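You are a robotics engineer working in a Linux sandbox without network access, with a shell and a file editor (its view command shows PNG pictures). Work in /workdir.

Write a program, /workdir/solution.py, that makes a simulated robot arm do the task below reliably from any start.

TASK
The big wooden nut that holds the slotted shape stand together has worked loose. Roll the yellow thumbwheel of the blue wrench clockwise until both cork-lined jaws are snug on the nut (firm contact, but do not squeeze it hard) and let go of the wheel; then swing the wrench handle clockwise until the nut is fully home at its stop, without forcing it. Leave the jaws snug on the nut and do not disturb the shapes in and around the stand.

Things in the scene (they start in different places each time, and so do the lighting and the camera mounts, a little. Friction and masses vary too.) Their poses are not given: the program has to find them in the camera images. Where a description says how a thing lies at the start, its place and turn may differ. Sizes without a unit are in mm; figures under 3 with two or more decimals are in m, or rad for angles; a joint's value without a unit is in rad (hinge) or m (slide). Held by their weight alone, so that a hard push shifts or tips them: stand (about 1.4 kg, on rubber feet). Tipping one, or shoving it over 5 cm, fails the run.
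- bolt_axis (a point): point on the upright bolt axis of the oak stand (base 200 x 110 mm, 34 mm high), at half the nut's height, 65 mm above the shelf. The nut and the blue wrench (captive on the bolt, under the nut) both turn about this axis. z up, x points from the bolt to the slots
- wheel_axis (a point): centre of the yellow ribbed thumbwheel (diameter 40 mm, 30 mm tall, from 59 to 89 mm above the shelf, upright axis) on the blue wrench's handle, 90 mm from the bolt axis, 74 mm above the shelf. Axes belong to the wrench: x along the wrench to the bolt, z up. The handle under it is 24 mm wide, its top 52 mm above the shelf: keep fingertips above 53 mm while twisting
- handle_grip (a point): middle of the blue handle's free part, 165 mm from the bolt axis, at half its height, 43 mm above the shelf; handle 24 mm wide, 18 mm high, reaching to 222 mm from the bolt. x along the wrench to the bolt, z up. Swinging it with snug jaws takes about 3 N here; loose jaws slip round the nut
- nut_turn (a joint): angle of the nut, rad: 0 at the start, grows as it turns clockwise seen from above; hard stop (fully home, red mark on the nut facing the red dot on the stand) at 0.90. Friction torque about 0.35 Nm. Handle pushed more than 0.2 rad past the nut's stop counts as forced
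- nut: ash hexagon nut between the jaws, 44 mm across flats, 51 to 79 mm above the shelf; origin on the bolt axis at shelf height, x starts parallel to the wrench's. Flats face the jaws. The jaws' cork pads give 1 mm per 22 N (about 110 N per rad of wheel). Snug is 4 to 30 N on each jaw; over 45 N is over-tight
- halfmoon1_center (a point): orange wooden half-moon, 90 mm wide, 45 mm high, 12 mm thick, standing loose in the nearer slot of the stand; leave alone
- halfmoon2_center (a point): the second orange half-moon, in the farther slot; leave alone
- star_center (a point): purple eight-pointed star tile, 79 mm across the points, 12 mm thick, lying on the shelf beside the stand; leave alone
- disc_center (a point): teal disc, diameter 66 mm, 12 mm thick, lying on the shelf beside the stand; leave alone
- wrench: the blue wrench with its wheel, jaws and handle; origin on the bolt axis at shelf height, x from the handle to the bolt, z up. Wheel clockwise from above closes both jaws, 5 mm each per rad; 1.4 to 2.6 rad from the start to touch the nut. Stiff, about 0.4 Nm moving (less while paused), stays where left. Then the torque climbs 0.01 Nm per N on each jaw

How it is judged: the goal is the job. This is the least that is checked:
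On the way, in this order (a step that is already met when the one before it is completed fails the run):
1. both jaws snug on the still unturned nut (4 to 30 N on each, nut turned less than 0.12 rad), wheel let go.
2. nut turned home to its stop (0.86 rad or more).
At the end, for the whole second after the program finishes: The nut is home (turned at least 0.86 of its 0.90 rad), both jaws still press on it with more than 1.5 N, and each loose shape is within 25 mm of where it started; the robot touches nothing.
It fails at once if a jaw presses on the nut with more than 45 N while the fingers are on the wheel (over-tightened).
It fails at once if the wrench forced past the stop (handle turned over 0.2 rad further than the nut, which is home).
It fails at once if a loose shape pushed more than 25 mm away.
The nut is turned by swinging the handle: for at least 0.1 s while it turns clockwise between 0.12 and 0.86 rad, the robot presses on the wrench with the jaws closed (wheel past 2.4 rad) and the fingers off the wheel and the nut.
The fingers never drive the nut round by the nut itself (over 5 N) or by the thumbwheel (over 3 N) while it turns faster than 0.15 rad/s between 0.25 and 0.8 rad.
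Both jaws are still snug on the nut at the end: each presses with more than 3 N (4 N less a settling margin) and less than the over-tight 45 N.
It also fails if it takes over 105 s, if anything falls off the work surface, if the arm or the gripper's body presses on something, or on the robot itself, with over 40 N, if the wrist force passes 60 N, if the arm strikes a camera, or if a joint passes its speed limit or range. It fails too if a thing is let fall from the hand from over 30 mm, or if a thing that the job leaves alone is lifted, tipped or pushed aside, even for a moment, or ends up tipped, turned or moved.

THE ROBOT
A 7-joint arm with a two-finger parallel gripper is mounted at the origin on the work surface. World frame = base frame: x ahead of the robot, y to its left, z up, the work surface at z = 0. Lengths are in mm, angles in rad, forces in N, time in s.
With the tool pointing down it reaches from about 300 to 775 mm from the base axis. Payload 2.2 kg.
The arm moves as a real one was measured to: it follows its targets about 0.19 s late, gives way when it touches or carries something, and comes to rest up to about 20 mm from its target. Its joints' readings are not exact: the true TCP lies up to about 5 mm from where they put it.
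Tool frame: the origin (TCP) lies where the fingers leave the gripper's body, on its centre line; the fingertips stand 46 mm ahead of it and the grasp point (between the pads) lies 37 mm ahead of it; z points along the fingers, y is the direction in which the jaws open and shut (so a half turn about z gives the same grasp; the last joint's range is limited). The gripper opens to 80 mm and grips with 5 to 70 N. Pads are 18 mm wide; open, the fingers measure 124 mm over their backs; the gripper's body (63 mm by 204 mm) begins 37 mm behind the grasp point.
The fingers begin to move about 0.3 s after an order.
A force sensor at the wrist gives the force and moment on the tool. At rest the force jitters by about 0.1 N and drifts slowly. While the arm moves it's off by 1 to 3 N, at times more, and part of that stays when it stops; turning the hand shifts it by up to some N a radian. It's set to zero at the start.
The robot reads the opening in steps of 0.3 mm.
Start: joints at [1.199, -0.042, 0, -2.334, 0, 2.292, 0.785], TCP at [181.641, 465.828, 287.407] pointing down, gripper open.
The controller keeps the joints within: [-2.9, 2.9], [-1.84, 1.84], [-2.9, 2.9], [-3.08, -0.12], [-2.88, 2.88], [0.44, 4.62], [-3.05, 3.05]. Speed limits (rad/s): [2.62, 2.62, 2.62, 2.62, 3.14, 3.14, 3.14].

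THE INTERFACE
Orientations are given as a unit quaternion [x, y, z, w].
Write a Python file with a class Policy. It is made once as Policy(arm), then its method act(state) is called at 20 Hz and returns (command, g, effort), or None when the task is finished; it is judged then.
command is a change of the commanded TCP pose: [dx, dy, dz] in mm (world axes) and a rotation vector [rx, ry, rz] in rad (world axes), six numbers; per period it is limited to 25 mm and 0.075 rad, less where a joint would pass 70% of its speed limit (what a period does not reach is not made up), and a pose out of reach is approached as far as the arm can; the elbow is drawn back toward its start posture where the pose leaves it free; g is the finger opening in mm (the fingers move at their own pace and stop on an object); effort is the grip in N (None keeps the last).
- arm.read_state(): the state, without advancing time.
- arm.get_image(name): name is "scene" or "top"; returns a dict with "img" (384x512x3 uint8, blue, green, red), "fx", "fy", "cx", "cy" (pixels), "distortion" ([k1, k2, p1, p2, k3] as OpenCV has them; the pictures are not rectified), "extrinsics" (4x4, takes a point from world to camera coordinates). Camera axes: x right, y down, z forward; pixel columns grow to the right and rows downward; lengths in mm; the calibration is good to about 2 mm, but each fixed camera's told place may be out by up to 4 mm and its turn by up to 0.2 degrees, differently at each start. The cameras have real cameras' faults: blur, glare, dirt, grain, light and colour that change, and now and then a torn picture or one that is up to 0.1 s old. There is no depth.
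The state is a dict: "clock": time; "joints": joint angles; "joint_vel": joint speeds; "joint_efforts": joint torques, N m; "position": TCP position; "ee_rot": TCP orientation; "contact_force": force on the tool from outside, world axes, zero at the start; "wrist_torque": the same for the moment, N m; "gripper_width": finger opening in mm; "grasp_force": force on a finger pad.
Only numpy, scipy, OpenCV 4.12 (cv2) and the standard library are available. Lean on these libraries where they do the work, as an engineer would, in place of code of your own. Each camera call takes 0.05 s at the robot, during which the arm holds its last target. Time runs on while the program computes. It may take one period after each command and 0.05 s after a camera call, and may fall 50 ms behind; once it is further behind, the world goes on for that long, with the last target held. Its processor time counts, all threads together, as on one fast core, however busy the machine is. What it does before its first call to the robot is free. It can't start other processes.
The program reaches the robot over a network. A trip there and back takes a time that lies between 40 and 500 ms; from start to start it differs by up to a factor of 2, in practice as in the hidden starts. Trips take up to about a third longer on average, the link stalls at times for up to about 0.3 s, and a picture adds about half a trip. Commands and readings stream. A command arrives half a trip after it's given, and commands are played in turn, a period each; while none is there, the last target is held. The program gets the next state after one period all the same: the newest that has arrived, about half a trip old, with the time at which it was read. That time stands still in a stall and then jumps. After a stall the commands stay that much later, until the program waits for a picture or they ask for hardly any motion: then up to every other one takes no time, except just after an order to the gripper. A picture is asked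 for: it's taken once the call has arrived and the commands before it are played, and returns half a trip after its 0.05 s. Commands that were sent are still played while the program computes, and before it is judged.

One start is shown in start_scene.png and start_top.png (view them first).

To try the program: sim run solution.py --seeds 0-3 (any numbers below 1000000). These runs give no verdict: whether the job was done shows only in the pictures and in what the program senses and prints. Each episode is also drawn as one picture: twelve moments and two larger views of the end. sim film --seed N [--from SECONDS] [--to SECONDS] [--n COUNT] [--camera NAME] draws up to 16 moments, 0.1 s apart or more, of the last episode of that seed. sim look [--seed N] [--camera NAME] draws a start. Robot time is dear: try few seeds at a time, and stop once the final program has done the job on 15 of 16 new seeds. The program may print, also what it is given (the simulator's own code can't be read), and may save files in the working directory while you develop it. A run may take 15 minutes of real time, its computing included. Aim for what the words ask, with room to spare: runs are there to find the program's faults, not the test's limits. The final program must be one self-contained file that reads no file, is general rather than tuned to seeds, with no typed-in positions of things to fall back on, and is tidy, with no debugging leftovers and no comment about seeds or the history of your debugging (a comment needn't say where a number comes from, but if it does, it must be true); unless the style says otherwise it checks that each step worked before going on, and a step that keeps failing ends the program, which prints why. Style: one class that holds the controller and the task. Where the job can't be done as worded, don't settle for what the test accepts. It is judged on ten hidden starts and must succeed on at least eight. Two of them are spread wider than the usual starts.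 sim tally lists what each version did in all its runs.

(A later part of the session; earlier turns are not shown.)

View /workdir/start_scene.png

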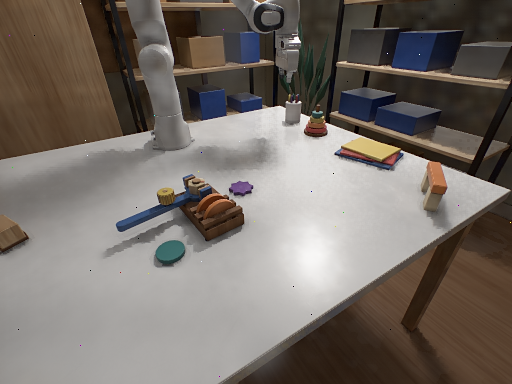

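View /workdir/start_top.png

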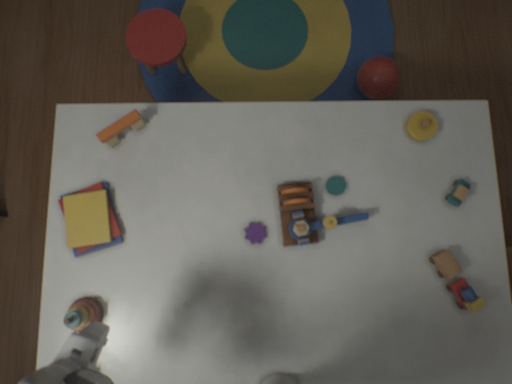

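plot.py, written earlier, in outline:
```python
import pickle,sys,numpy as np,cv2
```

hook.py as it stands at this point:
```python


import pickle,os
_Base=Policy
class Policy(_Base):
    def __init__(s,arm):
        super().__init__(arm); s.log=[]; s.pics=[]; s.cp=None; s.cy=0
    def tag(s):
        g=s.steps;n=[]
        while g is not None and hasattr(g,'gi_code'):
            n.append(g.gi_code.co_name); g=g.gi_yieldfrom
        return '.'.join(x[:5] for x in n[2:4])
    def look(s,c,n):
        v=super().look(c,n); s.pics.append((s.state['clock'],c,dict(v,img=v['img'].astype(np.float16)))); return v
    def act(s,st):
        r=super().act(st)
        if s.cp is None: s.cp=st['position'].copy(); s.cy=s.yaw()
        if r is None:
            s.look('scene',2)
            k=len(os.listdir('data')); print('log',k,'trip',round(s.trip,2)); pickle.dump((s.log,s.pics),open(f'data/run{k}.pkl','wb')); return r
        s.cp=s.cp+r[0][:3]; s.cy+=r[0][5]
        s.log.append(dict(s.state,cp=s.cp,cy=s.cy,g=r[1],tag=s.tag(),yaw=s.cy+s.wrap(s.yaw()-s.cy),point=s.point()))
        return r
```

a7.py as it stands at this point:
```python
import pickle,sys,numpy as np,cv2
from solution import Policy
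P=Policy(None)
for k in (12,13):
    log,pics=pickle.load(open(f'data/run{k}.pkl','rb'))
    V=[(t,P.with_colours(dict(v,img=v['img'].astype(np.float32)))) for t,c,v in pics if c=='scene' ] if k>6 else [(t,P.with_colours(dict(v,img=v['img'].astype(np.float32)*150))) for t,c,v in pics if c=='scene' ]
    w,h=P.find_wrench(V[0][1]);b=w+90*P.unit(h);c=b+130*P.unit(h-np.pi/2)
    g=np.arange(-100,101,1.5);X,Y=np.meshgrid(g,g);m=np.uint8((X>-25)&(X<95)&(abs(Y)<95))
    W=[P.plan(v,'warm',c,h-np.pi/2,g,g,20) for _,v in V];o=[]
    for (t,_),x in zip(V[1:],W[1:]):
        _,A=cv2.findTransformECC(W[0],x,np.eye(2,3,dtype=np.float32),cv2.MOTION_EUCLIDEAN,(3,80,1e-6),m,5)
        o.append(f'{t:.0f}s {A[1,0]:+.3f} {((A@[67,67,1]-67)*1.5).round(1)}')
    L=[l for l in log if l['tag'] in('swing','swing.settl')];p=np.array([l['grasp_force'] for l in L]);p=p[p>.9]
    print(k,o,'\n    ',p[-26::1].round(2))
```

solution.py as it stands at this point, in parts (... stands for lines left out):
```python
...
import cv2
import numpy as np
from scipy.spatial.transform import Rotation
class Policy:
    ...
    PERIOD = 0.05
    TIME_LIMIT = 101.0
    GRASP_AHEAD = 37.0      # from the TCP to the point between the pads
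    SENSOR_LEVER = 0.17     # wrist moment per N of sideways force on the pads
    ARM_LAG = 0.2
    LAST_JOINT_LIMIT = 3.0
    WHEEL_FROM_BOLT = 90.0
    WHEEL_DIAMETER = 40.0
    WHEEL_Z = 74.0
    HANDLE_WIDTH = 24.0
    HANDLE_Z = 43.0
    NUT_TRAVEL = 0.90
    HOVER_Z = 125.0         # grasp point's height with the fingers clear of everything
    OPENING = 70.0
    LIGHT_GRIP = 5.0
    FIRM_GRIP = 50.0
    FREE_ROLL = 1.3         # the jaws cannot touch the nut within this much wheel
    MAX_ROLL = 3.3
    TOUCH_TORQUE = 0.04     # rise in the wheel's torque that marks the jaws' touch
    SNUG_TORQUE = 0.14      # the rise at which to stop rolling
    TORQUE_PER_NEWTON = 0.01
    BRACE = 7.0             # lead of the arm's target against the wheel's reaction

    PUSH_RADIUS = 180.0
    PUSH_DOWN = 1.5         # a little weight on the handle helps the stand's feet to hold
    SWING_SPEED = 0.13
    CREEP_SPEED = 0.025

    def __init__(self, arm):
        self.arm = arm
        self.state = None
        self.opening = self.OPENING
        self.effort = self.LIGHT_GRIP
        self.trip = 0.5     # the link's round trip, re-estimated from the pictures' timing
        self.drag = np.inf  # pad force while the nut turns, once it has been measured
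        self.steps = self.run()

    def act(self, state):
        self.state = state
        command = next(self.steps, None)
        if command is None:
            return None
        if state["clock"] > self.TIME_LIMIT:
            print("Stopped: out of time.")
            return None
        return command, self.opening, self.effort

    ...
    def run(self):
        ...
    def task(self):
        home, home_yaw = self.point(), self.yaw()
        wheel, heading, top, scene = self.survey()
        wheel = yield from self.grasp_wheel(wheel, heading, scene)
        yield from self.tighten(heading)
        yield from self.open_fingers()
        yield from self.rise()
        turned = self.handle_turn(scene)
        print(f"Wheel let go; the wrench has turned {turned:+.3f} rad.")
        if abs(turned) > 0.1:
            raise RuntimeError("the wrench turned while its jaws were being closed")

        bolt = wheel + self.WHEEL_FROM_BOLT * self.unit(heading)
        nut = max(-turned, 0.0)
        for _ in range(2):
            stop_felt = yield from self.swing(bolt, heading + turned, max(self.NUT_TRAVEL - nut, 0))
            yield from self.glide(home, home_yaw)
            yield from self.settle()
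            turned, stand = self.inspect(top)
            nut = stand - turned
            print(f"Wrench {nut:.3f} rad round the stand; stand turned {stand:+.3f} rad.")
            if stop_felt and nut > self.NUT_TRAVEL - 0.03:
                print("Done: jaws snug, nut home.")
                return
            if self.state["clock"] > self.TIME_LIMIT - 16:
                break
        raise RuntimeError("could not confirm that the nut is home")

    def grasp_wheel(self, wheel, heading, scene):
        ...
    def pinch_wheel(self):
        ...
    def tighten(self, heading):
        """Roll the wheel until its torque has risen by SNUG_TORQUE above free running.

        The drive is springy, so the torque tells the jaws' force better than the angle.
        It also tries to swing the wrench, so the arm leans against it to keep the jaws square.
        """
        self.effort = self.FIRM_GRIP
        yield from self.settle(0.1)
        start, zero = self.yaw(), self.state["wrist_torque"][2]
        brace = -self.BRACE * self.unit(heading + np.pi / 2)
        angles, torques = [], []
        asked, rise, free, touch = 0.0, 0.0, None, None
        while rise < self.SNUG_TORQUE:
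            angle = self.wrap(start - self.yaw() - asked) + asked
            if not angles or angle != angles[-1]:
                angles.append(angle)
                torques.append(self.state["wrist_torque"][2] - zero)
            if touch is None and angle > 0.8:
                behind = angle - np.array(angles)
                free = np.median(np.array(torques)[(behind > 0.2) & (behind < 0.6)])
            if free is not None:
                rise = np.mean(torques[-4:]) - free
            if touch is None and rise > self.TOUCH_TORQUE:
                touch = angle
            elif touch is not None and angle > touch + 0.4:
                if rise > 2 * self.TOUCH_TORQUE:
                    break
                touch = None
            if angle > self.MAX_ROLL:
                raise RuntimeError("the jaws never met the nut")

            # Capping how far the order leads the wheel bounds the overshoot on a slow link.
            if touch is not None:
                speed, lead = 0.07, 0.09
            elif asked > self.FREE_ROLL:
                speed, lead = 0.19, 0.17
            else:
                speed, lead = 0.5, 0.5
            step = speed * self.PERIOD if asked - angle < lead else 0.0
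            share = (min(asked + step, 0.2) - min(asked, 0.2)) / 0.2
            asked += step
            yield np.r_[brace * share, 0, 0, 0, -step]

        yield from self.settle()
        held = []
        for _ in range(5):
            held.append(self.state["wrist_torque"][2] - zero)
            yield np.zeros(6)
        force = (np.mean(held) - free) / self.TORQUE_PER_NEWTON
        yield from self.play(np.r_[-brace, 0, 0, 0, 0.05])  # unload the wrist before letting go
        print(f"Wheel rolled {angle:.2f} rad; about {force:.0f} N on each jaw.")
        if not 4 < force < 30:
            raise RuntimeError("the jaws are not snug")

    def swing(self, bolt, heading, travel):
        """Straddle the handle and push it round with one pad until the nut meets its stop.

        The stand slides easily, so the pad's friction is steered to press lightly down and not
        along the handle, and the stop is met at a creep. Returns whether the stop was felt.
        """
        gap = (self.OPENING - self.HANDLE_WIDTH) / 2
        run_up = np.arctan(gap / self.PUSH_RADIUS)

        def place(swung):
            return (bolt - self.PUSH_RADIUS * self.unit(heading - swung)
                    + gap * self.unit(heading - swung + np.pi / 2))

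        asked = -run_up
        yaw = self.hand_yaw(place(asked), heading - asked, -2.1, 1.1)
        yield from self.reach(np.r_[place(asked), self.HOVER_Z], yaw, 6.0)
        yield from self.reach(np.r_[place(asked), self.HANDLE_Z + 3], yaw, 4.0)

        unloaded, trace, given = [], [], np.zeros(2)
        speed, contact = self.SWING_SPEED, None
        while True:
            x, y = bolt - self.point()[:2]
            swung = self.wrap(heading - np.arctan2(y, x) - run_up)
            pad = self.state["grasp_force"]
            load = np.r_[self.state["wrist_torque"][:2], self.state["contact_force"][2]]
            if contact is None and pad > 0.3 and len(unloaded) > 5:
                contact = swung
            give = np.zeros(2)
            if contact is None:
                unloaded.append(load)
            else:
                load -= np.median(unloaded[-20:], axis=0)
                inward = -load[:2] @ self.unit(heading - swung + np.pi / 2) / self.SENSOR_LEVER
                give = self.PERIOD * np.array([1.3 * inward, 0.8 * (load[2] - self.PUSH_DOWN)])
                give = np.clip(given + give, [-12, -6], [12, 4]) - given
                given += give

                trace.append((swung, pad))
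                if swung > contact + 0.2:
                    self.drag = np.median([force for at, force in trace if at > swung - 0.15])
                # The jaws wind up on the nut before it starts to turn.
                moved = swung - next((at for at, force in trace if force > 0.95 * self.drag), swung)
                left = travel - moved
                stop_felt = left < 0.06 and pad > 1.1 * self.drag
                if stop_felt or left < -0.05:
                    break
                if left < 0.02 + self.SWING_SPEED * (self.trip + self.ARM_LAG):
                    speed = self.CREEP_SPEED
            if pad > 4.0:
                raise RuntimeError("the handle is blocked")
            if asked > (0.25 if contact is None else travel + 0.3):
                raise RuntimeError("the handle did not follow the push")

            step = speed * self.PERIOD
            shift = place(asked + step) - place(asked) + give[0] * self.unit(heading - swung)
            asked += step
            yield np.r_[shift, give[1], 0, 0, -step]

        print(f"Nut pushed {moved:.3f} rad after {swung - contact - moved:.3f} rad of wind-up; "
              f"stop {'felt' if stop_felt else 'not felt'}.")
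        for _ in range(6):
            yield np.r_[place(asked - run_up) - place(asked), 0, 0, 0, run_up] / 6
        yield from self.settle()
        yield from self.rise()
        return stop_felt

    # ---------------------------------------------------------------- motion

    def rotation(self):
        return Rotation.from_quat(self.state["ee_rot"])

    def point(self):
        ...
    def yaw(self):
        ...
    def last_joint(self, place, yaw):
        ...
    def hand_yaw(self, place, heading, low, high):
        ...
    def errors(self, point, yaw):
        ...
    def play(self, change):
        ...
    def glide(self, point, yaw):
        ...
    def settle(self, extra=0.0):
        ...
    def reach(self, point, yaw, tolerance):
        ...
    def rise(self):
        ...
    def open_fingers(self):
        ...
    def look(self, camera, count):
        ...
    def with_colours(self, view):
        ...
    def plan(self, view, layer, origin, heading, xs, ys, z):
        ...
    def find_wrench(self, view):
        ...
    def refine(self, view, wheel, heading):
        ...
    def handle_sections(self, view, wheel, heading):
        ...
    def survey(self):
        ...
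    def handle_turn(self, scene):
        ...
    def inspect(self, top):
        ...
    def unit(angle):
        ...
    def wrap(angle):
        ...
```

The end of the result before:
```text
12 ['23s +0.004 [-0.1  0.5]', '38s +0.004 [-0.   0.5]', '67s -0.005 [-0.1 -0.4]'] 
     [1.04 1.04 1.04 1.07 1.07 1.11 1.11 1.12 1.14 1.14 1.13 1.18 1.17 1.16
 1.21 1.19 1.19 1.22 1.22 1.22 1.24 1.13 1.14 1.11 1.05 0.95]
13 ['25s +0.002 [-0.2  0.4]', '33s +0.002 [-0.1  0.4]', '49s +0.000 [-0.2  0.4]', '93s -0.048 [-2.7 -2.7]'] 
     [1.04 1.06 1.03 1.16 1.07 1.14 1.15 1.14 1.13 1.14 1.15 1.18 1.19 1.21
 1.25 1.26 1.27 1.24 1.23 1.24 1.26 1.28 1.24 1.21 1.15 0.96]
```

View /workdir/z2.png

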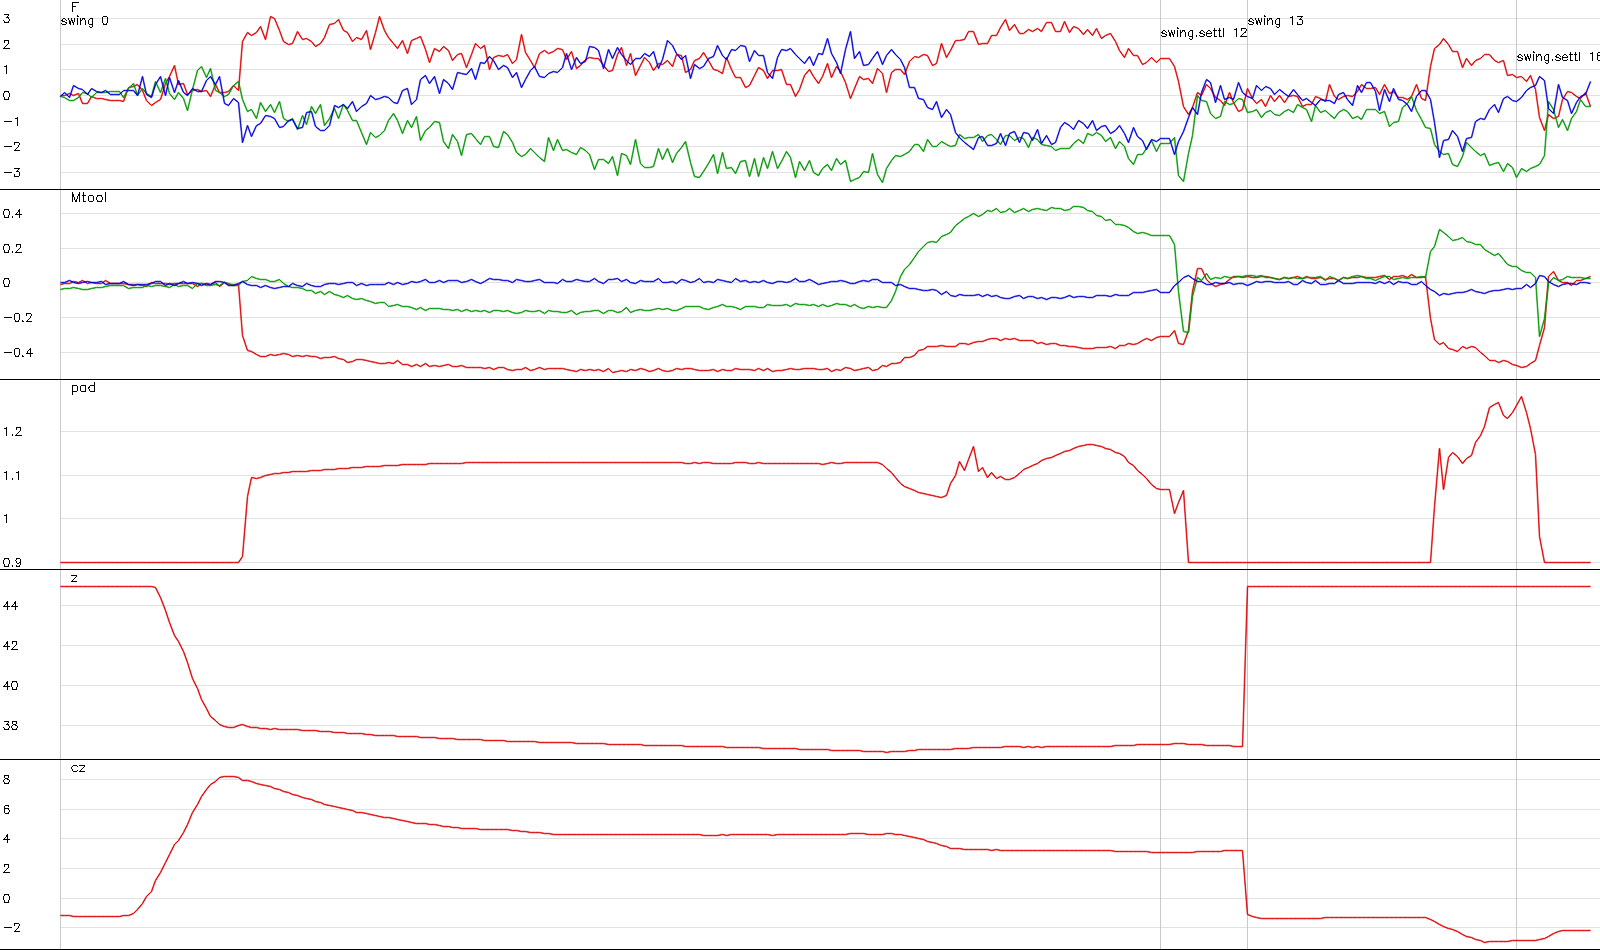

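```bash
cd /workdir; python3 - <<'E'
s=open('solution.py').read()
def rep(a,b):
    global s
    assert s.count(a)==1,a
    s=s.replace(a,b)
a=s.index("        unloaded, trace, given = "); b=s.index("        for _ in range(6):\n            yield np.r_[place")
s=s[:a]+'''        unloaded, trace = [], []
        integral, steer = np.zeros(2), np.zeros(2)
        while True:
            x, y = bolt - self.point()[:2]
            swung = self.wrap(heading - np.arctan2(y, x) - run_up)
            pad = self.state["grasp_force"]
            load = np.r_[self.state["wrist_torque"][:2], self.state["contact_force"][2]]
            if trace or (pad > 0.3 and len(unloaded) > 5):
                trace.append((swung, pad))
                angles, pads = np.array(trace).T
                if swung > angles[0] + 0.2:
                    self.drag = np.median(pads[angles > swung - 0.15])
                # The jaws wind up on the nut before it starts to turn.
                turning = angles[pads > 0.95 * self.drag]
                moved = swung - turning[0] if turning.size else 0.0
                jolt = pad > 1.06 * max(pads[-14:].min(), 0.95 * self.drag)
                stop_felt = moved > travel - 0.05 and (jolt or pad > 1.1 * self.drag)
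                if stop_felt or moved > travel + 0.04:
                    break
                load -= np.median(unloaded[-20:], axis=0)
                inward = -load[:2] @ self.unit(heading - swung + np.pi / 2) / self.SENSOR_LEVER
                error = np.array([inward, load[2] - self.PUSH_DOWN])
            else:
                unloaded.append(load)
                moved, error = min(swung, 0.0), np.zeros(2)
            if pad > 4.0:
                raise RuntimeError("the handle is blocked")
            if asked > (travel + 0.3 if trace else 0.25):
                raise RuntimeError("the handle did not follow the push")

            speed = np.clip((travel - moved - 0.015) / (1.1 + self.trip),
                            self.CREEP_SPEED, self.SWING_SPEED)
            step = speed * self.PERIOD
            # Steer along the handle and in height; the arm tends to rise as it slows down.
            integral = np.clip(integral + self.PERIOD * np.array([1.5, 1.2]) * error, -12, [12, 4])
            change = integral + 0.4 * error - [0, 2.5 * (1 - speed / self.SWING_SPEED)] - steer
            steer += change
            shift = place(asked + step) - place(asked) + change[0] * self.unit(heading - swung)
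            asked += step
            yield np.r_[shift, change[1], 0, 0, -step]

        print(f"Nut pushed round by {moved:.3f} rad; stop {'felt' if stop_felt else 'not felt'}.")
'''+s[b:]
rep("        return stop_felt\n","")
rep(" Returns whether the stop was felt.","")
rep("stop_felt = yield from self.swing","yield from self.swing")
rep("if stop_felt and nut >","if nut >")
rep("max(self.NUT_TRAVEL - nut, 0))","self.NUT_TRAVEL - nut)")
rep("could not confirm that the nut is home","the nut is not home")
rep('''        brace = -self.BRACE * self.unit(heading + np.pi / 2)
''','''        against = -self.unit(heading + np.pi / 2)
        slack = (self.target - self.state["position"])[:2] @ against
        brace = np.clip(self.BRACE - slack, 0, self.BRACE) * against
''')
rep("BRACE = 7.0 ","BRACE = 7.5 ")
rep("        self.state = None\n","        self.state = None\n        self.target = None  # the commanded TCP position\n")
rep('''        command = next(self.steps, None)
''','''        if self.target is None:
            self.target = np.array(state["position"], float)
        command = next(self.steps, None)
''')
rep("        return command, self.opening","        self.target += command[:3]\n        return command, self.opening")
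open('solution.py','w').write(s)
E
cat > sw.py <<'E'
import pickle,sys,numpy as np
from plot import draw
from scipy.spatial.transform import Rotation as R
L=[];tags=[]
for k in sys.argv[1:]:
    log,_=pickle.load(open(f'data/run{k}.pkl','rb'))
    T=[l for l in log if l['tag']=='tight'];print(k,round(T[0]['clock'],1),'drift',(T[-1]['point']-T[0]['point']).round(1))
    x=[l for l in log if l['tag'] in('swing','swing.settl')];L+=x;tags+=[k+l['tag'][5:] for l in x]
A=lambda k:np.array([l[k] for l in L])
M=np.array([R.from_quat(l['ee_rot']).inv().apply(l['wrist_torque']) for l in L])
draw([('Fz',A('contact_force')[:,2]),('Mtool',M),('pad',np.clip(A('grasp_force'),.9,1.5)),('z',np.clip(A('point')[:,2],30,45)),('cz',A('cp')[:,2]-A('position')[:,2]),('qd2,4',np.clip(A('joint_vel')[:,[1,3]],-.1,.1))],np.arange(len(L))*.05,tags,'z2.png')
E
cat solution.py hook.py > dev.py; sim run dev.py --seeds 104,47,0; python3 sw.py 14 15 16
```

View /workdir/z2.png

```text
seed 104: ran (76.81 s, 0.37 s of it while the program computed)
  peaks (forces smoothed over 0.04 s; joint_speed as a share of its limit): {'wrist_N': 9.59, 'joint_speed': 0.45}
  printed:
    Wheel held; the wrench has turned -0.044 rad.
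    Wheel held; the wrench has turned +0.002 rad.
    Wheel rolled 2.25 rad; about 17 N on each jaw.
    Wheel let go; the wrench has turned -0.001 rad.
    Nut pushed round by 0.907 rad; stop felt.
    Wrench 0.902 rad round the stand; stand turned +0.001 rad.
    Done: jaws snug, nut home.
    log 15 trip 0.3
seed 47: ran (69.25 s, 0.41 s of it while the program computed)
  peaks (forces smoothed over 0.04 s; joint_speed as a share of its limit): {'wrist_N': 9.81, 'joint_speed': 0.45}
  printed:
    Wheel held; the wrench has turned -0.005 rad.
    Wheel rolled 2.24 rad; about 16 N on each jaw.
    Wheel let go; the wrench has turned -0.003 rad.
    Nut pushed round by 0.907 rad; stop felt.
    Wrench 0.908 rad round the stand; stand turned +0.000 rad.
    Done: jaws snug, nut home.
    log 14 trip 0.28
seed 0: ran (77.93 s, 0.37 s of it while the program computed)
  peaks (forces smoothed over 0.04 s; joint_speed as a share of its limit): {'wrist_N': 9.48, 'joint_speed': 0.43}
  printed:
    Wheel held; the wrench has turned -0.015 rad.
    Wheel held; the wrench has turned -0.006 rad.
    Wheel rolled 2.89 rad; about 16 N on each jaw.
    Wheel let go; the wrench has turned -0.002 rad.
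    Nut pushed round by 0.905 rad; stop felt.
    Wrench 0.914 rad round the stand; stand turned +0.001 rad.
    Done: jaws snug, nut home.
    log 16 trip 0.23
seed 0 drawn, picture: /workdir/pics/film_25_0.png
seed 47 drawn, picture: /workdir/pics/film_25_47.png
seed 104 drawn, picture: /workdir/pics/film_25_104.png
3 run
14 25.2 drift [ 0.4  0.6 -0. ]
15 33.8 drift [ 0.2  0.8 -0.1]
16 29.9 drift [ 0.7  0.1 -0. ]
```

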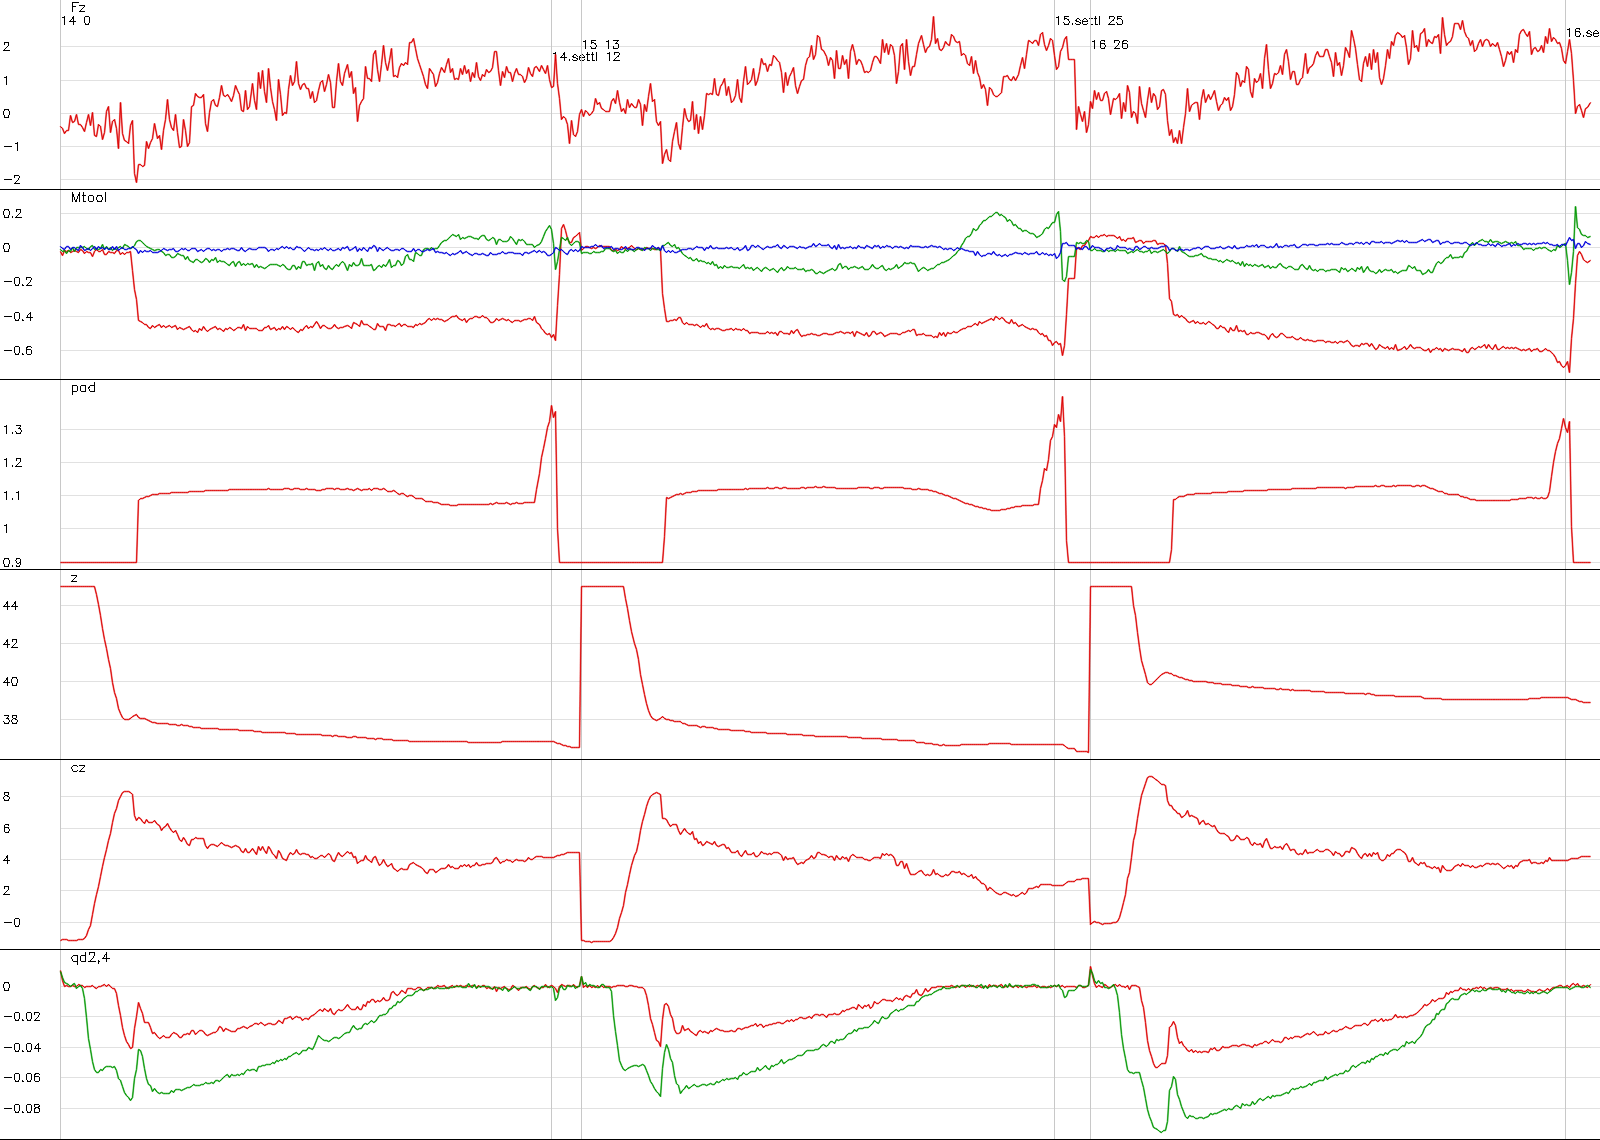

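```bash
cd /workdir; sim run solution.py --seeds 200-207 | grep -v drawn
```

```text
seed 200: ran (81.08 s, 0.42 s of it while the program computed)
  peaks (forces smoothed over 0.04 s; joint_speed as a share of its limit): {'wrist_N': 8.76, 'joint_speed': 0.42}
  printed:
    Wheel held; the wrench has turned -0.044 rad.
    Wheel held; the wrench has turned +0.008 rad.
    Wheel rolled 2.91 rad; about 18 N on each jaw.
    Wheel let go; the wrench has turned +0.006 rad.
    Nut pushed round by 0.902 rad; stop felt.
    Wrench 0.903 rad round the stand; stand turned -0.003 rad.
    Done: jaws snug, nut home.
seed 201: ran (66.78 s, 0.42 s of it while the program computed)
  peaks (forces smoothed over 0.04 s; joint_speed as a share of its limit): {'wrist_N': 9.42, 'joint_speed': 0.43}
  printed:
    Wheel held; the wrench has turned -0.000 rad.
    Wheel rolled 1.99 rad; about 17 N on each jaw.
    Wheel let go; the wrench has turned -0.002 rad.
    Nut pushed round by 0.902 rad; stop felt.
    Wrench 0.902 rad round the stand; stand turned +0.000 rad.
    Done: jaws snug, nut home.
seed 202: ran (68.74 s, 0.53 s of it while the program computed)
  peaks (forces smoothed over 0.04 s; joint_speed as a share of its limit): {'wrist_N': 9.47, 'joint_speed': 0.42}
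  printed:
    Wheel held; the wrench has turned +0.002 rad.
    Wheel rolled 2.76 rad; about 17 N on each jaw.
    Wheel let go; the wrench has turned +0.002 rad.
    Nut pushed round by 0.905 rad; stop felt.
    Wrench 0.901 rad round the stand; stand turned -0.008 rad.
    Done: jaws snug, nut home.
seed 203: ran (68.93 s, 0.42 s of it while the program computed)
  peaks (forces smoothed over 0.04 s; joint_speed as a share of its limit): {'wrist_N': 9.23, 'joint_speed': 0.43}
  printed:
    Wheel held; the wrench has turned -0.010 rad.
    Wheel rolled 2.01 rad; about 17 N on each jaw.
    Wheel let go; the wrench has turned -0.003 rad.
    Nut pushed round by 0.902 rad; stop felt.
    Wrench 0.902 rad round the stand; stand turned -0.001 rad.
    Done: jaws snug, nut home.
seed 204: ran (79.32 s, 0.33 s of it while the program computed)
  peaks (forces smoothed over 0.04 s; joint_speed as a share of its limit): {'wrist_N': 10.15, 'joint_speed': 0.43}
  printed:
    Wheel held; the wrench has turned +0.026 rad.
    Wheel held; the wrench has turned +0.014 rad.
    Wheel rolled 2.36 rad; about 17 N on each jaw.
    Wheel let go; the wrench has turned +0.004 rad.
    Nut pushed round by 0.902 rad; stop felt.
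    Wrench 0.897 rad round the stand; stand turned -0.006 rad.
    Done: jaws snug, nut home.
seed 205: ran (82.38 s, 0.42 s of it while the program computed)
  peaks (forces smoothed over 0.04 s; joint_speed as a share of its limit): {'wrist_N': 8.97, 'joint_speed': 0.44}
  printed:
    Wheel held; the wrench has turned -0.045 rad.
    Wheel held; the wrench has turned -0.001 rad.
    Wheel rolled 2.72 rad; about 17 N on each jaw.
    Wheel let go; the wrench has turned +0.002 rad.
    Nut pushed round by 0.903 rad; stop felt.
    Wrench 0.902 rad round the stand; stand turned -0.001 rad.
    Done: jaws snug, nut home.
seed 206: ran (67.58 s, 0.59 s of it while the program computed)
  peaks (forces smoothed over 0.04 s; joint_speed as a share of its limit): {'wrist_N': 9.14, 'joint_speed': 0.44}
  printed:
    Wheel held; the wrench has turned -0.009 rad.
    Wheel rolled 2.21 rad; about 18 N on each jaw.
    Wheel let go; the wrench has turned -0.004 rad.
    Nut pushed round by 0.905 rad; stop felt.
    Wrench 0.911 rad round the stand; stand turned +0.001 rad.
    Done: jaws snug, nut home.
seed 207: ran (75.12 s, 0.41 s of it while the program computed)
  peaks (forces smoothed over 0.04 s; joint_speed as a share of its limit): {'wrist_N': 9.17, 'joint_speed': 0.43}
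  printed:
    Wheel held; the wrench has turned -0.057 rad.
    Wheel held; the wrench has turned +0.004 rad.
    Wheel rolled 2.53 rad; about 16 N on each jaw.
    Wheel let go; the wrench has turned +0.003 rad.
    Nut pushed round by 0.906 rad; stop felt.
    Wrench 0.897 rad round the stand; stand turned -0.001 rad.
    Done: jaws snug, nut home.
8 run
```

```bash
cd /workdir; sim run solution.py --seeds 208-215 | grep -v drawn; sim tally solution.py; python3 - <<'E'
import cv2,glob,numpy as np
T=[]
for s in range(200,216):
    im=cv2.imread(glob.glob(f'pics/film_*_{s}.png')[-1])[675+130:675+360,170:430]
    im=cv2.resize(im,None,fx=1.5,fy=1.5,interpolation=cv2.INTER_CUBIC);cv2.putText(im,str(s),(3,18),0,.6,(0,0,255),2);T.append(im)
cv2.imwrite('z.png',np.vstack([np.hstack(T[k:k+4]) for k in range(0,16,4)]))
E
```

View /workdir/z.png

```bash
cd /workdir; sed -n 1,105p solution.py; sed -n 196,265p solution.py; grep -n -i "seed\|open(\|pickle" solution.py
```

```text
seed 208: ran (76.98 s, 0.37 s of it while the program computed)
  peaks (forces smoothed over 0.04 s; joint_speed as a share of its limit): {'wrist_N': 9.56, 'joint_speed': 0.43}
  printed:
    Wheel held; the wrench has turned -0.031 rad.
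    Wheel held; the wrench has turned +0.015 rad.
    Wheel rolled 2.90 rad; about 17 N on each jaw.
    Wheel let go; the wrench has turned +0.003 rad.
    Nut pushed round by 0.902 rad; stop felt.
    Wrench 0.908 rad round the stand; stand turned -0.001 rad.
    Done: jaws snug, nut home.
seed 209: ran (77.62 s, 0.33 s of it while the program computed)
  peaks (forces smoothed over 0.04 s; joint_speed as a share of its limit): {'wrist_N': 9.34, 'joint_speed': 0.43}
  printed:
    Wheel held; the wrench has turned -0.030 rad.
    Wheel held; the wrench has turned +0.009 rad.
    Wheel rolled 2.76 rad; about 15 N on each jaw.
    Wheel let go; the wrench has turned +0.003 rad.
    Nut pushed round by 0.913 rad; stop felt.
    Wrench 0.906 rad round the stand; stand turned -0.001 rad.
    Done: jaws snug, nut home.
seed 210: ran (65.62 s, 0.29 s of it while the program computed)
  peaks (forces smoothed over 0.04 s; joint_speed as a share of its limit): {'wrist_N': 9.02, 'joint_speed': 0.45}
  printed:
    Wheel held; the wrench has turned -0.012 rad.
    Wheel rolled 1.77 rad; about 16 N on each jaw.
    Wheel let go; the wrench has turned -0.005 rad.
    Nut pushed round by 0.907 rad; stop felt.
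    Wrench 0.913 rad round the stand; stand turned +0.001 rad.
    Done: jaws snug, nut home.
seed 211: ran (70.38 s, 0.34 s of it while the program computed)
  peaks (forces smoothed over 0.04 s; joint_speed as a share of its limit): {'wrist_N': 9.27, 'joint_speed': 0.43}
  printed:
    Wheel held; the wrench has turned -0.009 rad.
    Wheel rolled 2.81 rad; about 16 N on each jaw.
    Wheel let go; the wrench has turned -0.001 rad.
    Nut pushed round by 0.900 rad; stop felt.
    Wrench 0.875 rad round the stand; stand turned -0.003 rad.
    Done: jaws snug, nut home.
seed 212: ran (71.55 s, 0.4 s of it while the program computed)
  peaks (forces smoothed over 0.04 s; joint_speed as a share of its limit): {'wrist_N': 9.19, 'joint_speed': 0.43}
  printed:
    Wheel held; the wrench has turned -0.003 rad.
    Wheel rolled 2.54 rad; about 15 N on each jaw.
    Wheel let go; the wrench has turned +0.000 rad.
    Nut pushed round by 0.901 rad; stop felt.
    Wrench 0.893 rad round the stand; stand turned -0.003 rad.
    Done: jaws snug, nut home.
seed 213: ran (75.99 s, 0.47 s of it while the program computed)
  peaks (forces smoothed over 0.04 s; joint_speed as a share of its limit): {'wrist_N': 9.7, 'joint_speed': 0.43}
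  printed:
    Wheel held; the wrench has turned -0.026 rad.
    Wheel held; the wrench has turned +0.011 rad.
    Wheel rolled 2.45 rad; about 16 N on each jaw.
    Wheel let go; the wrench has turned +0.005 rad.
    Nut pushed round by 0.900 rad; stop felt.
    Wrench 0.892 rad round the stand; stand turned -0.001 rad.
    Done: jaws snug, nut home.
seed 214: ran (74.08 s, 0.42 s of it while the program computed)
  peaks (forces smoothed over 0.04 s; joint_speed as a share of its limit): {'wrist_N': 9.1, 'joint_speed': 0.43}
  printed:
    Wheel held; the wrench has turned -0.026 rad.
    Wheel held; the wrench has turned -0.008 rad.
    Wheel rolled 2.28 rad; about 16 N on each jaw.
    Wheel let go; the wrench has turned -0.002 rad.
    Nut pushed round by 0.899 rad; stop felt.
    Wrench 0.892 rad round the stand; stand turned -0.002 rad.
    Done: jaws snug, nut home.
seed 215: ran (67.71 s, 0.34 s of it while the program computed)
  peaks (forces smoothed over 0.04 s; joint_speed as a share of its limit): {'wrist_N': 9.05, 'joint_speed': 0.43}
  printed:
    Wheel held; the wrench has turned -0.001 rad.
    Wheel rolled 2.01 rad; about 17 N on each jaw.
    Wheel let go; the wrench has turned -0.005 rad.
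    Nut pushed round by 0.900 rad; stop felt.
    Wrench 0.898 rad round the stand; stand turned -0.003 rad.
    Done: jaws snug, nut home.
8 run
version 1, cap.py: 1 runs, on seeds 0; peak wrist force 0 N, highest fall 0 mm, largest shift of a thing to be left alone 0 mm
version 2, exp1.py: 1 runs, on seeds 0; peak wrist force 9 N, highest fall 0 mm, largest shift of a thing to be left alone 4 mm
version 3, dev.py: 1 runs, on seeds 1; peak wrist force 9 N, highest fall 0 mm, largest shift of a thing to be left alone 0 mm
version 4, exp2.py: 1 runs, on seeds 1; peak wrist force 11 N, highest fall 0 mm, largest shift of a thing to be left alone 0 mm
version 5, dev.py: 3 runs, on seeds 2-4; peak wrist force 10 N, highest fall 0 mm, largest shift of a thing to be left alone 0 mm
version 6, dev.py: 4 runs, on seeds 23,39,45,53; peak wrist force 9 N, highest fall 0 mm, largest shift of a thing to be left alone 0 mm
version 7, solution.py: 8 runs, on seeds 100-107; peak wrist force 9 N, highest fall 0 mm, largest shift of a thing to be left alone 0 mm
version 8, dev.py: 1 runs, on seeds 101; peak wrist force 7 N, highest fall 0 mm, largest shift of a thing to be left alone 0 mm
version 9, dev.py: 2 runs, on seeds 101,104; peak wrist force 12 N, highest fall 0 mm, largest shift of a thing to be left alone 7 mm
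version 10, dev.py: 3 runs, on seeds 0,47,104; peak wrist force 10 N, highest fall 0 mm, largest shift of a thing to be left alone 0 mm
version 11, solution.py as it stands: 16 runs, on seeds 200-215; peak wrist force 10 N, highest fall 0 mm, largest shift of a thing to be left alone 0 mm
```

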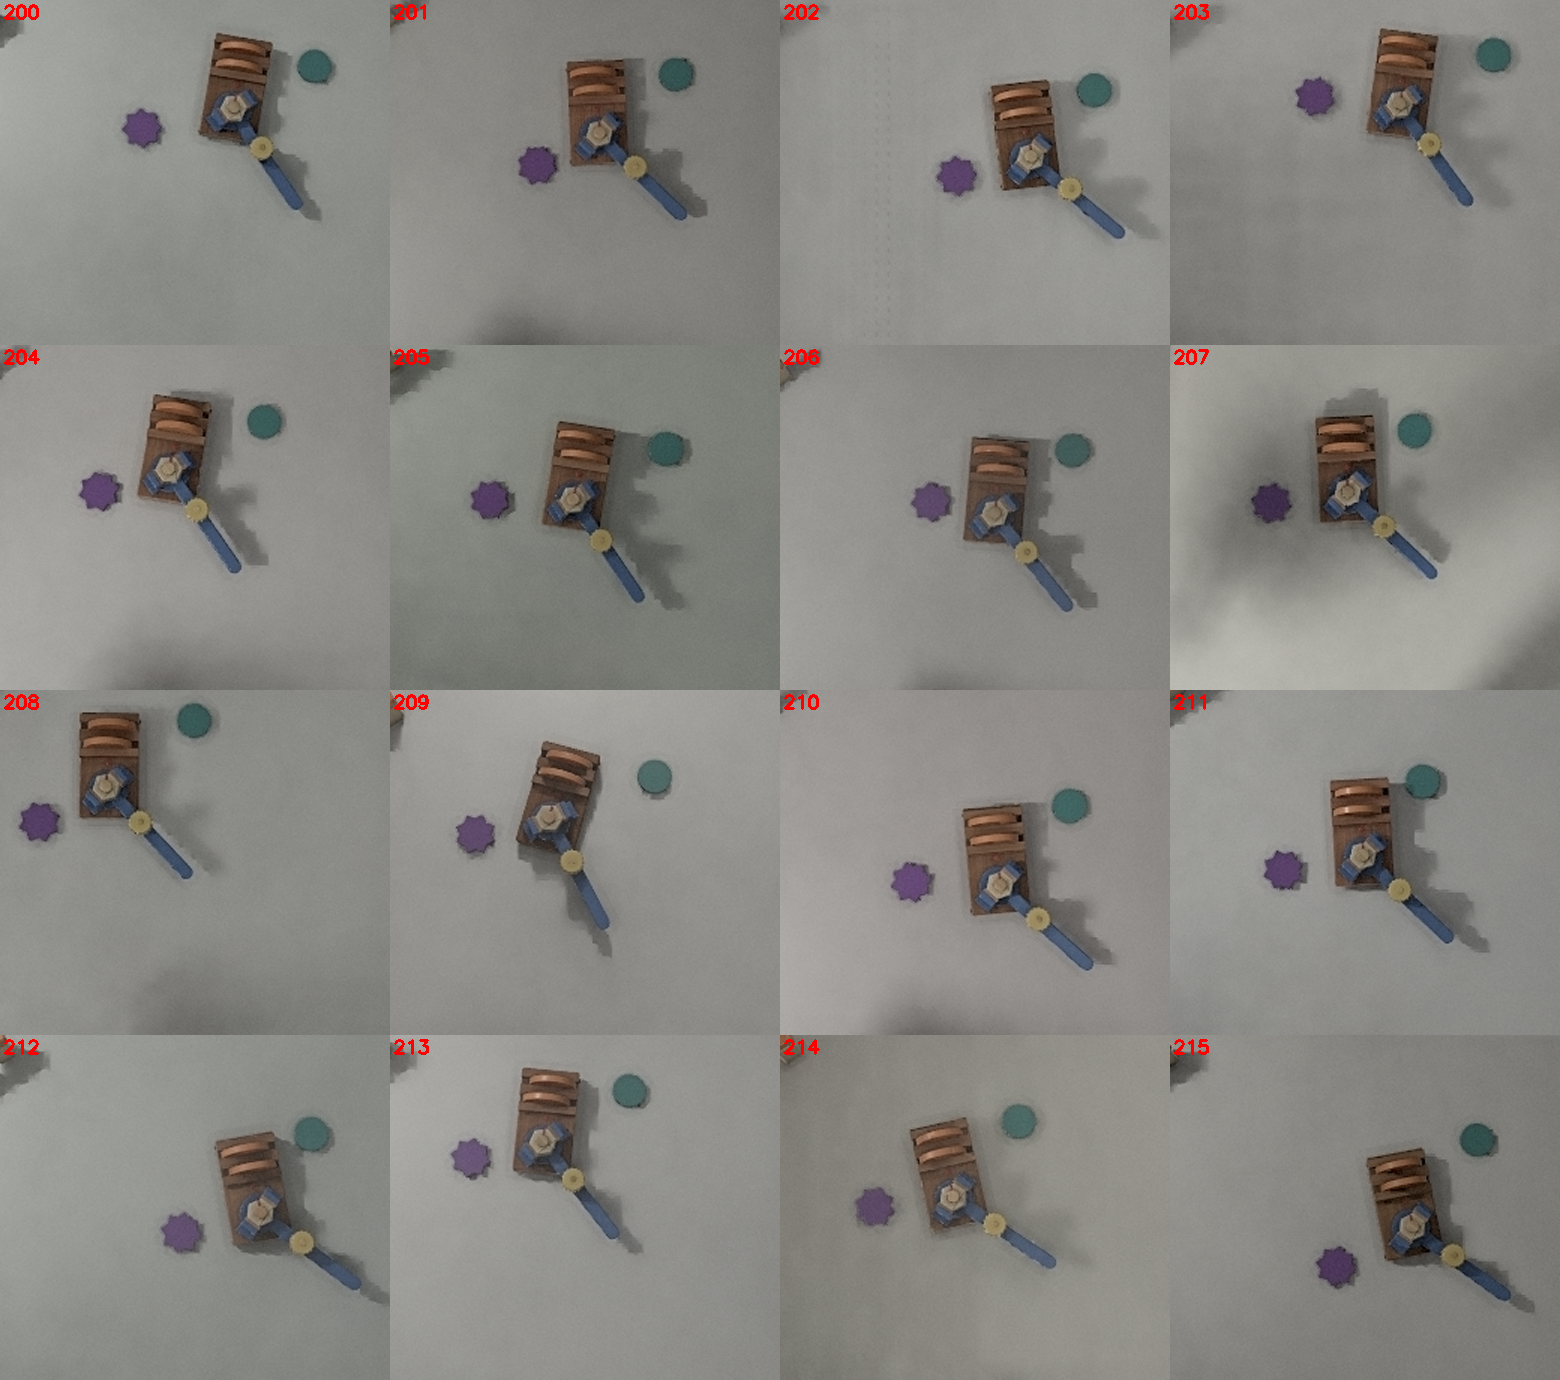

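```text
"""Snug the wrench's jaws on the nut with the thumbwheel, then swing the nut home.

Lengths are in mm, angles in rad (anticlockwise from above), forces in N,
torques in N m and times in s. The wrench's heading points from handle to bolt.
"""
import cv2
import numpy as np
from scipy.spatial.transform import Rotation


class Policy:
    """The task is a generator that yields one motion command per period."""

    PERIOD = 0.05
    TIME_LIMIT = 101.0
    GRASP_AHEAD = 37.0      # from the TCP to the point between the pads
    SENSOR_LEVER = 0.17     # wrist moment per N of sideways force on the pads
    ARM_LAG = 0.2
    LAST_JOINT_LIMIT = 3.0

    WHEEL_FROM_BOLT = 90.0
    WHEEL_DIAMETER = 40.0
    WHEEL_Z = 74.0
    HANDLE_WIDTH = 24.0
    HANDLE_Z = 43.0
    NUT_TRAVEL = 0.90

    HOVER_Z = 125.0         # grasp point's height with the fingers clear of everything
    OPENING = 70.0
    LIGHT_GRIP = 5.0
    FIRM_GRIP = 50.0
    FREE_ROLL = 1.3         # the jaws cannot touch the nut within this much wheel
    MAX_ROLL = 3.3
    TOUCH_TORQUE = 0.04     # rise in the wheel's torque that marks the jaws' touch
    SNUG_TORQUE = 0.14      # the rise at which to stop rolling
    TORQUE_PER_NEWTON = 0.01
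    BRACE = 7.5             # lead of the arm's target against the wheel's reaction

    PUSH_RADIUS = 180.0
    PUSH_DOWN = 1.5         # a little weight on the handle helps the stand's feet to hold
    SWING_SPEED = 0.13
    CREEP_SPEED = 0.025

    def __init__(self, arm):
        self.arm = arm
        self.state = None
        self.target = None  # the commanded TCP position
        self.opening = self.OPENING
        self.effort = self.LIGHT_GRIP
        self.trip = 0.5     # the link's round trip, re-estimated from the pictures' timing
        self.drag = np.inf  # pad force while the nut turns, once it has been measured
        self.steps = self.run()

    def act(self, state):
        self.state = state
        if self.target is None:
            self.target = np.array(state["position"], float)
        command = next(self.steps, None)
        if command is None:
            return None
        if state["clock"] > self.TIME_LIMIT:
            print("Stopped: out of time.")
            return None
        self.target += command[:3]
        return command, self.opening, self.effort

    # ------------------------------------------------------------------ task

    def run(self):
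        try:
            yield from self.task()
        except RuntimeError as error:
            print(f"Stopped: {error}.")
            yield from self.open_fingers()
            yield from self.rise()

    def task(self):
        home, home_yaw = self.point(), self.yaw()
        wheel, heading, top, scene = self.survey()
        wheel = yield from self.grasp_wheel(wheel, heading, scene)
        yield from self.tighten(heading)
        yield from self.open_fingers()
        yield from self.rise()
        turned = self.handle_turn(scene)
        print(f"Wheel let go; the wrench has turned {turned:+.3f} rad.")
        if abs(turned) > 0.1:
            raise RuntimeError("the wrench turned while its jaws were being closed")

        bolt = wheel + self.WHEEL_FROM_BOLT * self.unit(heading)
        nut = max(-turned, 0.0)
        for _ in range(2):
            yield from self.swing(bolt, heading + turned, self.NUT_TRAVEL - nut)
            yield from self.glide(home, home_yaw)
            yield from self.settle()
            turned, stand = self.inspect(top)
            nut = stand - turned
            print(f"Wrench {nut:.3f} rad round the stand; stand turned {stand:+.3f} rad.")
            if nut > self.NUT_TRAVEL - 0.03:
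                print("Done: jaws snug, nut home.")
                return
            if self.state["clock"] > self.TIME_LIMIT - 16:
                break
        raise RuntimeError("the nut is not home")

    def grasp_wheel(self, wheel, heading, scene):
            raise RuntimeError("the jaws are not snug")

    def swing(self, bolt, heading, travel):
        """Straddle the handle and push it round with one pad until the nut meets its stop.

        The stand slides easily, so the pad's friction is steered to press lightly down and not
        along the handle, and the stop is met at a creep.
        """
        gap = (self.OPENING - self.HANDLE_WIDTH) / 2
        run_up = np.arctan(gap / self.PUSH_RADIUS)

        def place(swung):
            return (bolt - self.PUSH_RADIUS * self.unit(heading - swung)
                    + gap * self.unit(heading - swung + np.pi / 2))

        asked = -run_up
        yaw = self.hand_yaw(place(asked), heading - asked, -2.1, 1.1)
        yield from self.reach(np.r_[place(asked), self.HOVER_Z], yaw, 6.0)
        yield from self.reach(np.r_[place(asked), self.HANDLE_Z + 3], yaw, 4.0)

        unloaded, trace = [], []
        integral, steer = np.zeros(2), np.zeros(2)
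        while True:
            x, y = bolt - self.point()[:2]
            swung = self.wrap(heading - np.arctan2(y, x) - run_up)
            pad = self.state["grasp_force"]
            load = np.r_[self.state["wrist_torque"][:2], self.state["contact_force"][2]]
            if trace or (pad > 0.3 and len(unloaded) > 5):
                trace.append((swung, pad))
                angles, pads = np.array(trace).T
                if swung > angles[0] + 0.2:
                    self.drag = np.median(pads[angles > swung - 0.15])
                # The jaws wind up on the nut before it starts to turn.
                turning = angles[pads > 0.95 * self.drag]
                moved = swung - turning[0] if turning.size else 0.0
                jolt = pad > 1.06 * max(pads[-14:].min(), 0.95 * self.drag)
                stop_felt = moved > travel - 0.05 and (jolt or pad > 1.1 * self.drag)
                if stop_felt or moved > travel + 0.04:
                    break
                load -= np.median(unloaded[-20:], axis=0)
                inward = -load[:2] @ self.unit(heading - swung + np.pi / 2) / self.SENSOR_LEVER
                error = np.array([inward, load[2] - self.PUSH_DOWN])
            else:
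                unloaded.append(load)
                moved, error = min(swung, 0.0), np.zeros(2)
            if pad > 4.0:
                raise RuntimeError("the handle is blocked")
            if asked > (travel + 0.3 if trace else 0.25):
                raise RuntimeError("the handle did not follow the push")

            speed = np.clip((travel - moved - 0.015) / (1.1 + self.trip),
                            self.CREEP_SPEED, self.SWING_SPEED)
            step = speed * self.PERIOD
            # Steer along the handle and in height; the arm tends to rise as it slows down.
            integral = np.clip(integral + self.PERIOD * np.array([1.5, 1.2]) * error, -12, [12, 4])
            change = integral + 0.4 * error - [0, 2.5 * (1 - speed / self.SWING_SPEED)] - steer
            steer += change
            shift = place(asked + step) - place(asked) + change[0] * self.unit(heading - swung)
            asked += step
            yield np.r_[shift, change[1], 0, 0, -step]

        print(f"Nut pushed round by {moved:.3f} rad; stop {'felt' if stop_felt else 'not felt'}.")
        for _ in range(6):
            yield np.r_[place(asked - run_up) - place(asked), 0, 0, 0, run_up] / 6
        yield from self.settle()
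        yield from self.rise()

    # ---------------------------------------------------------------- motion

    def rotation(self):
```

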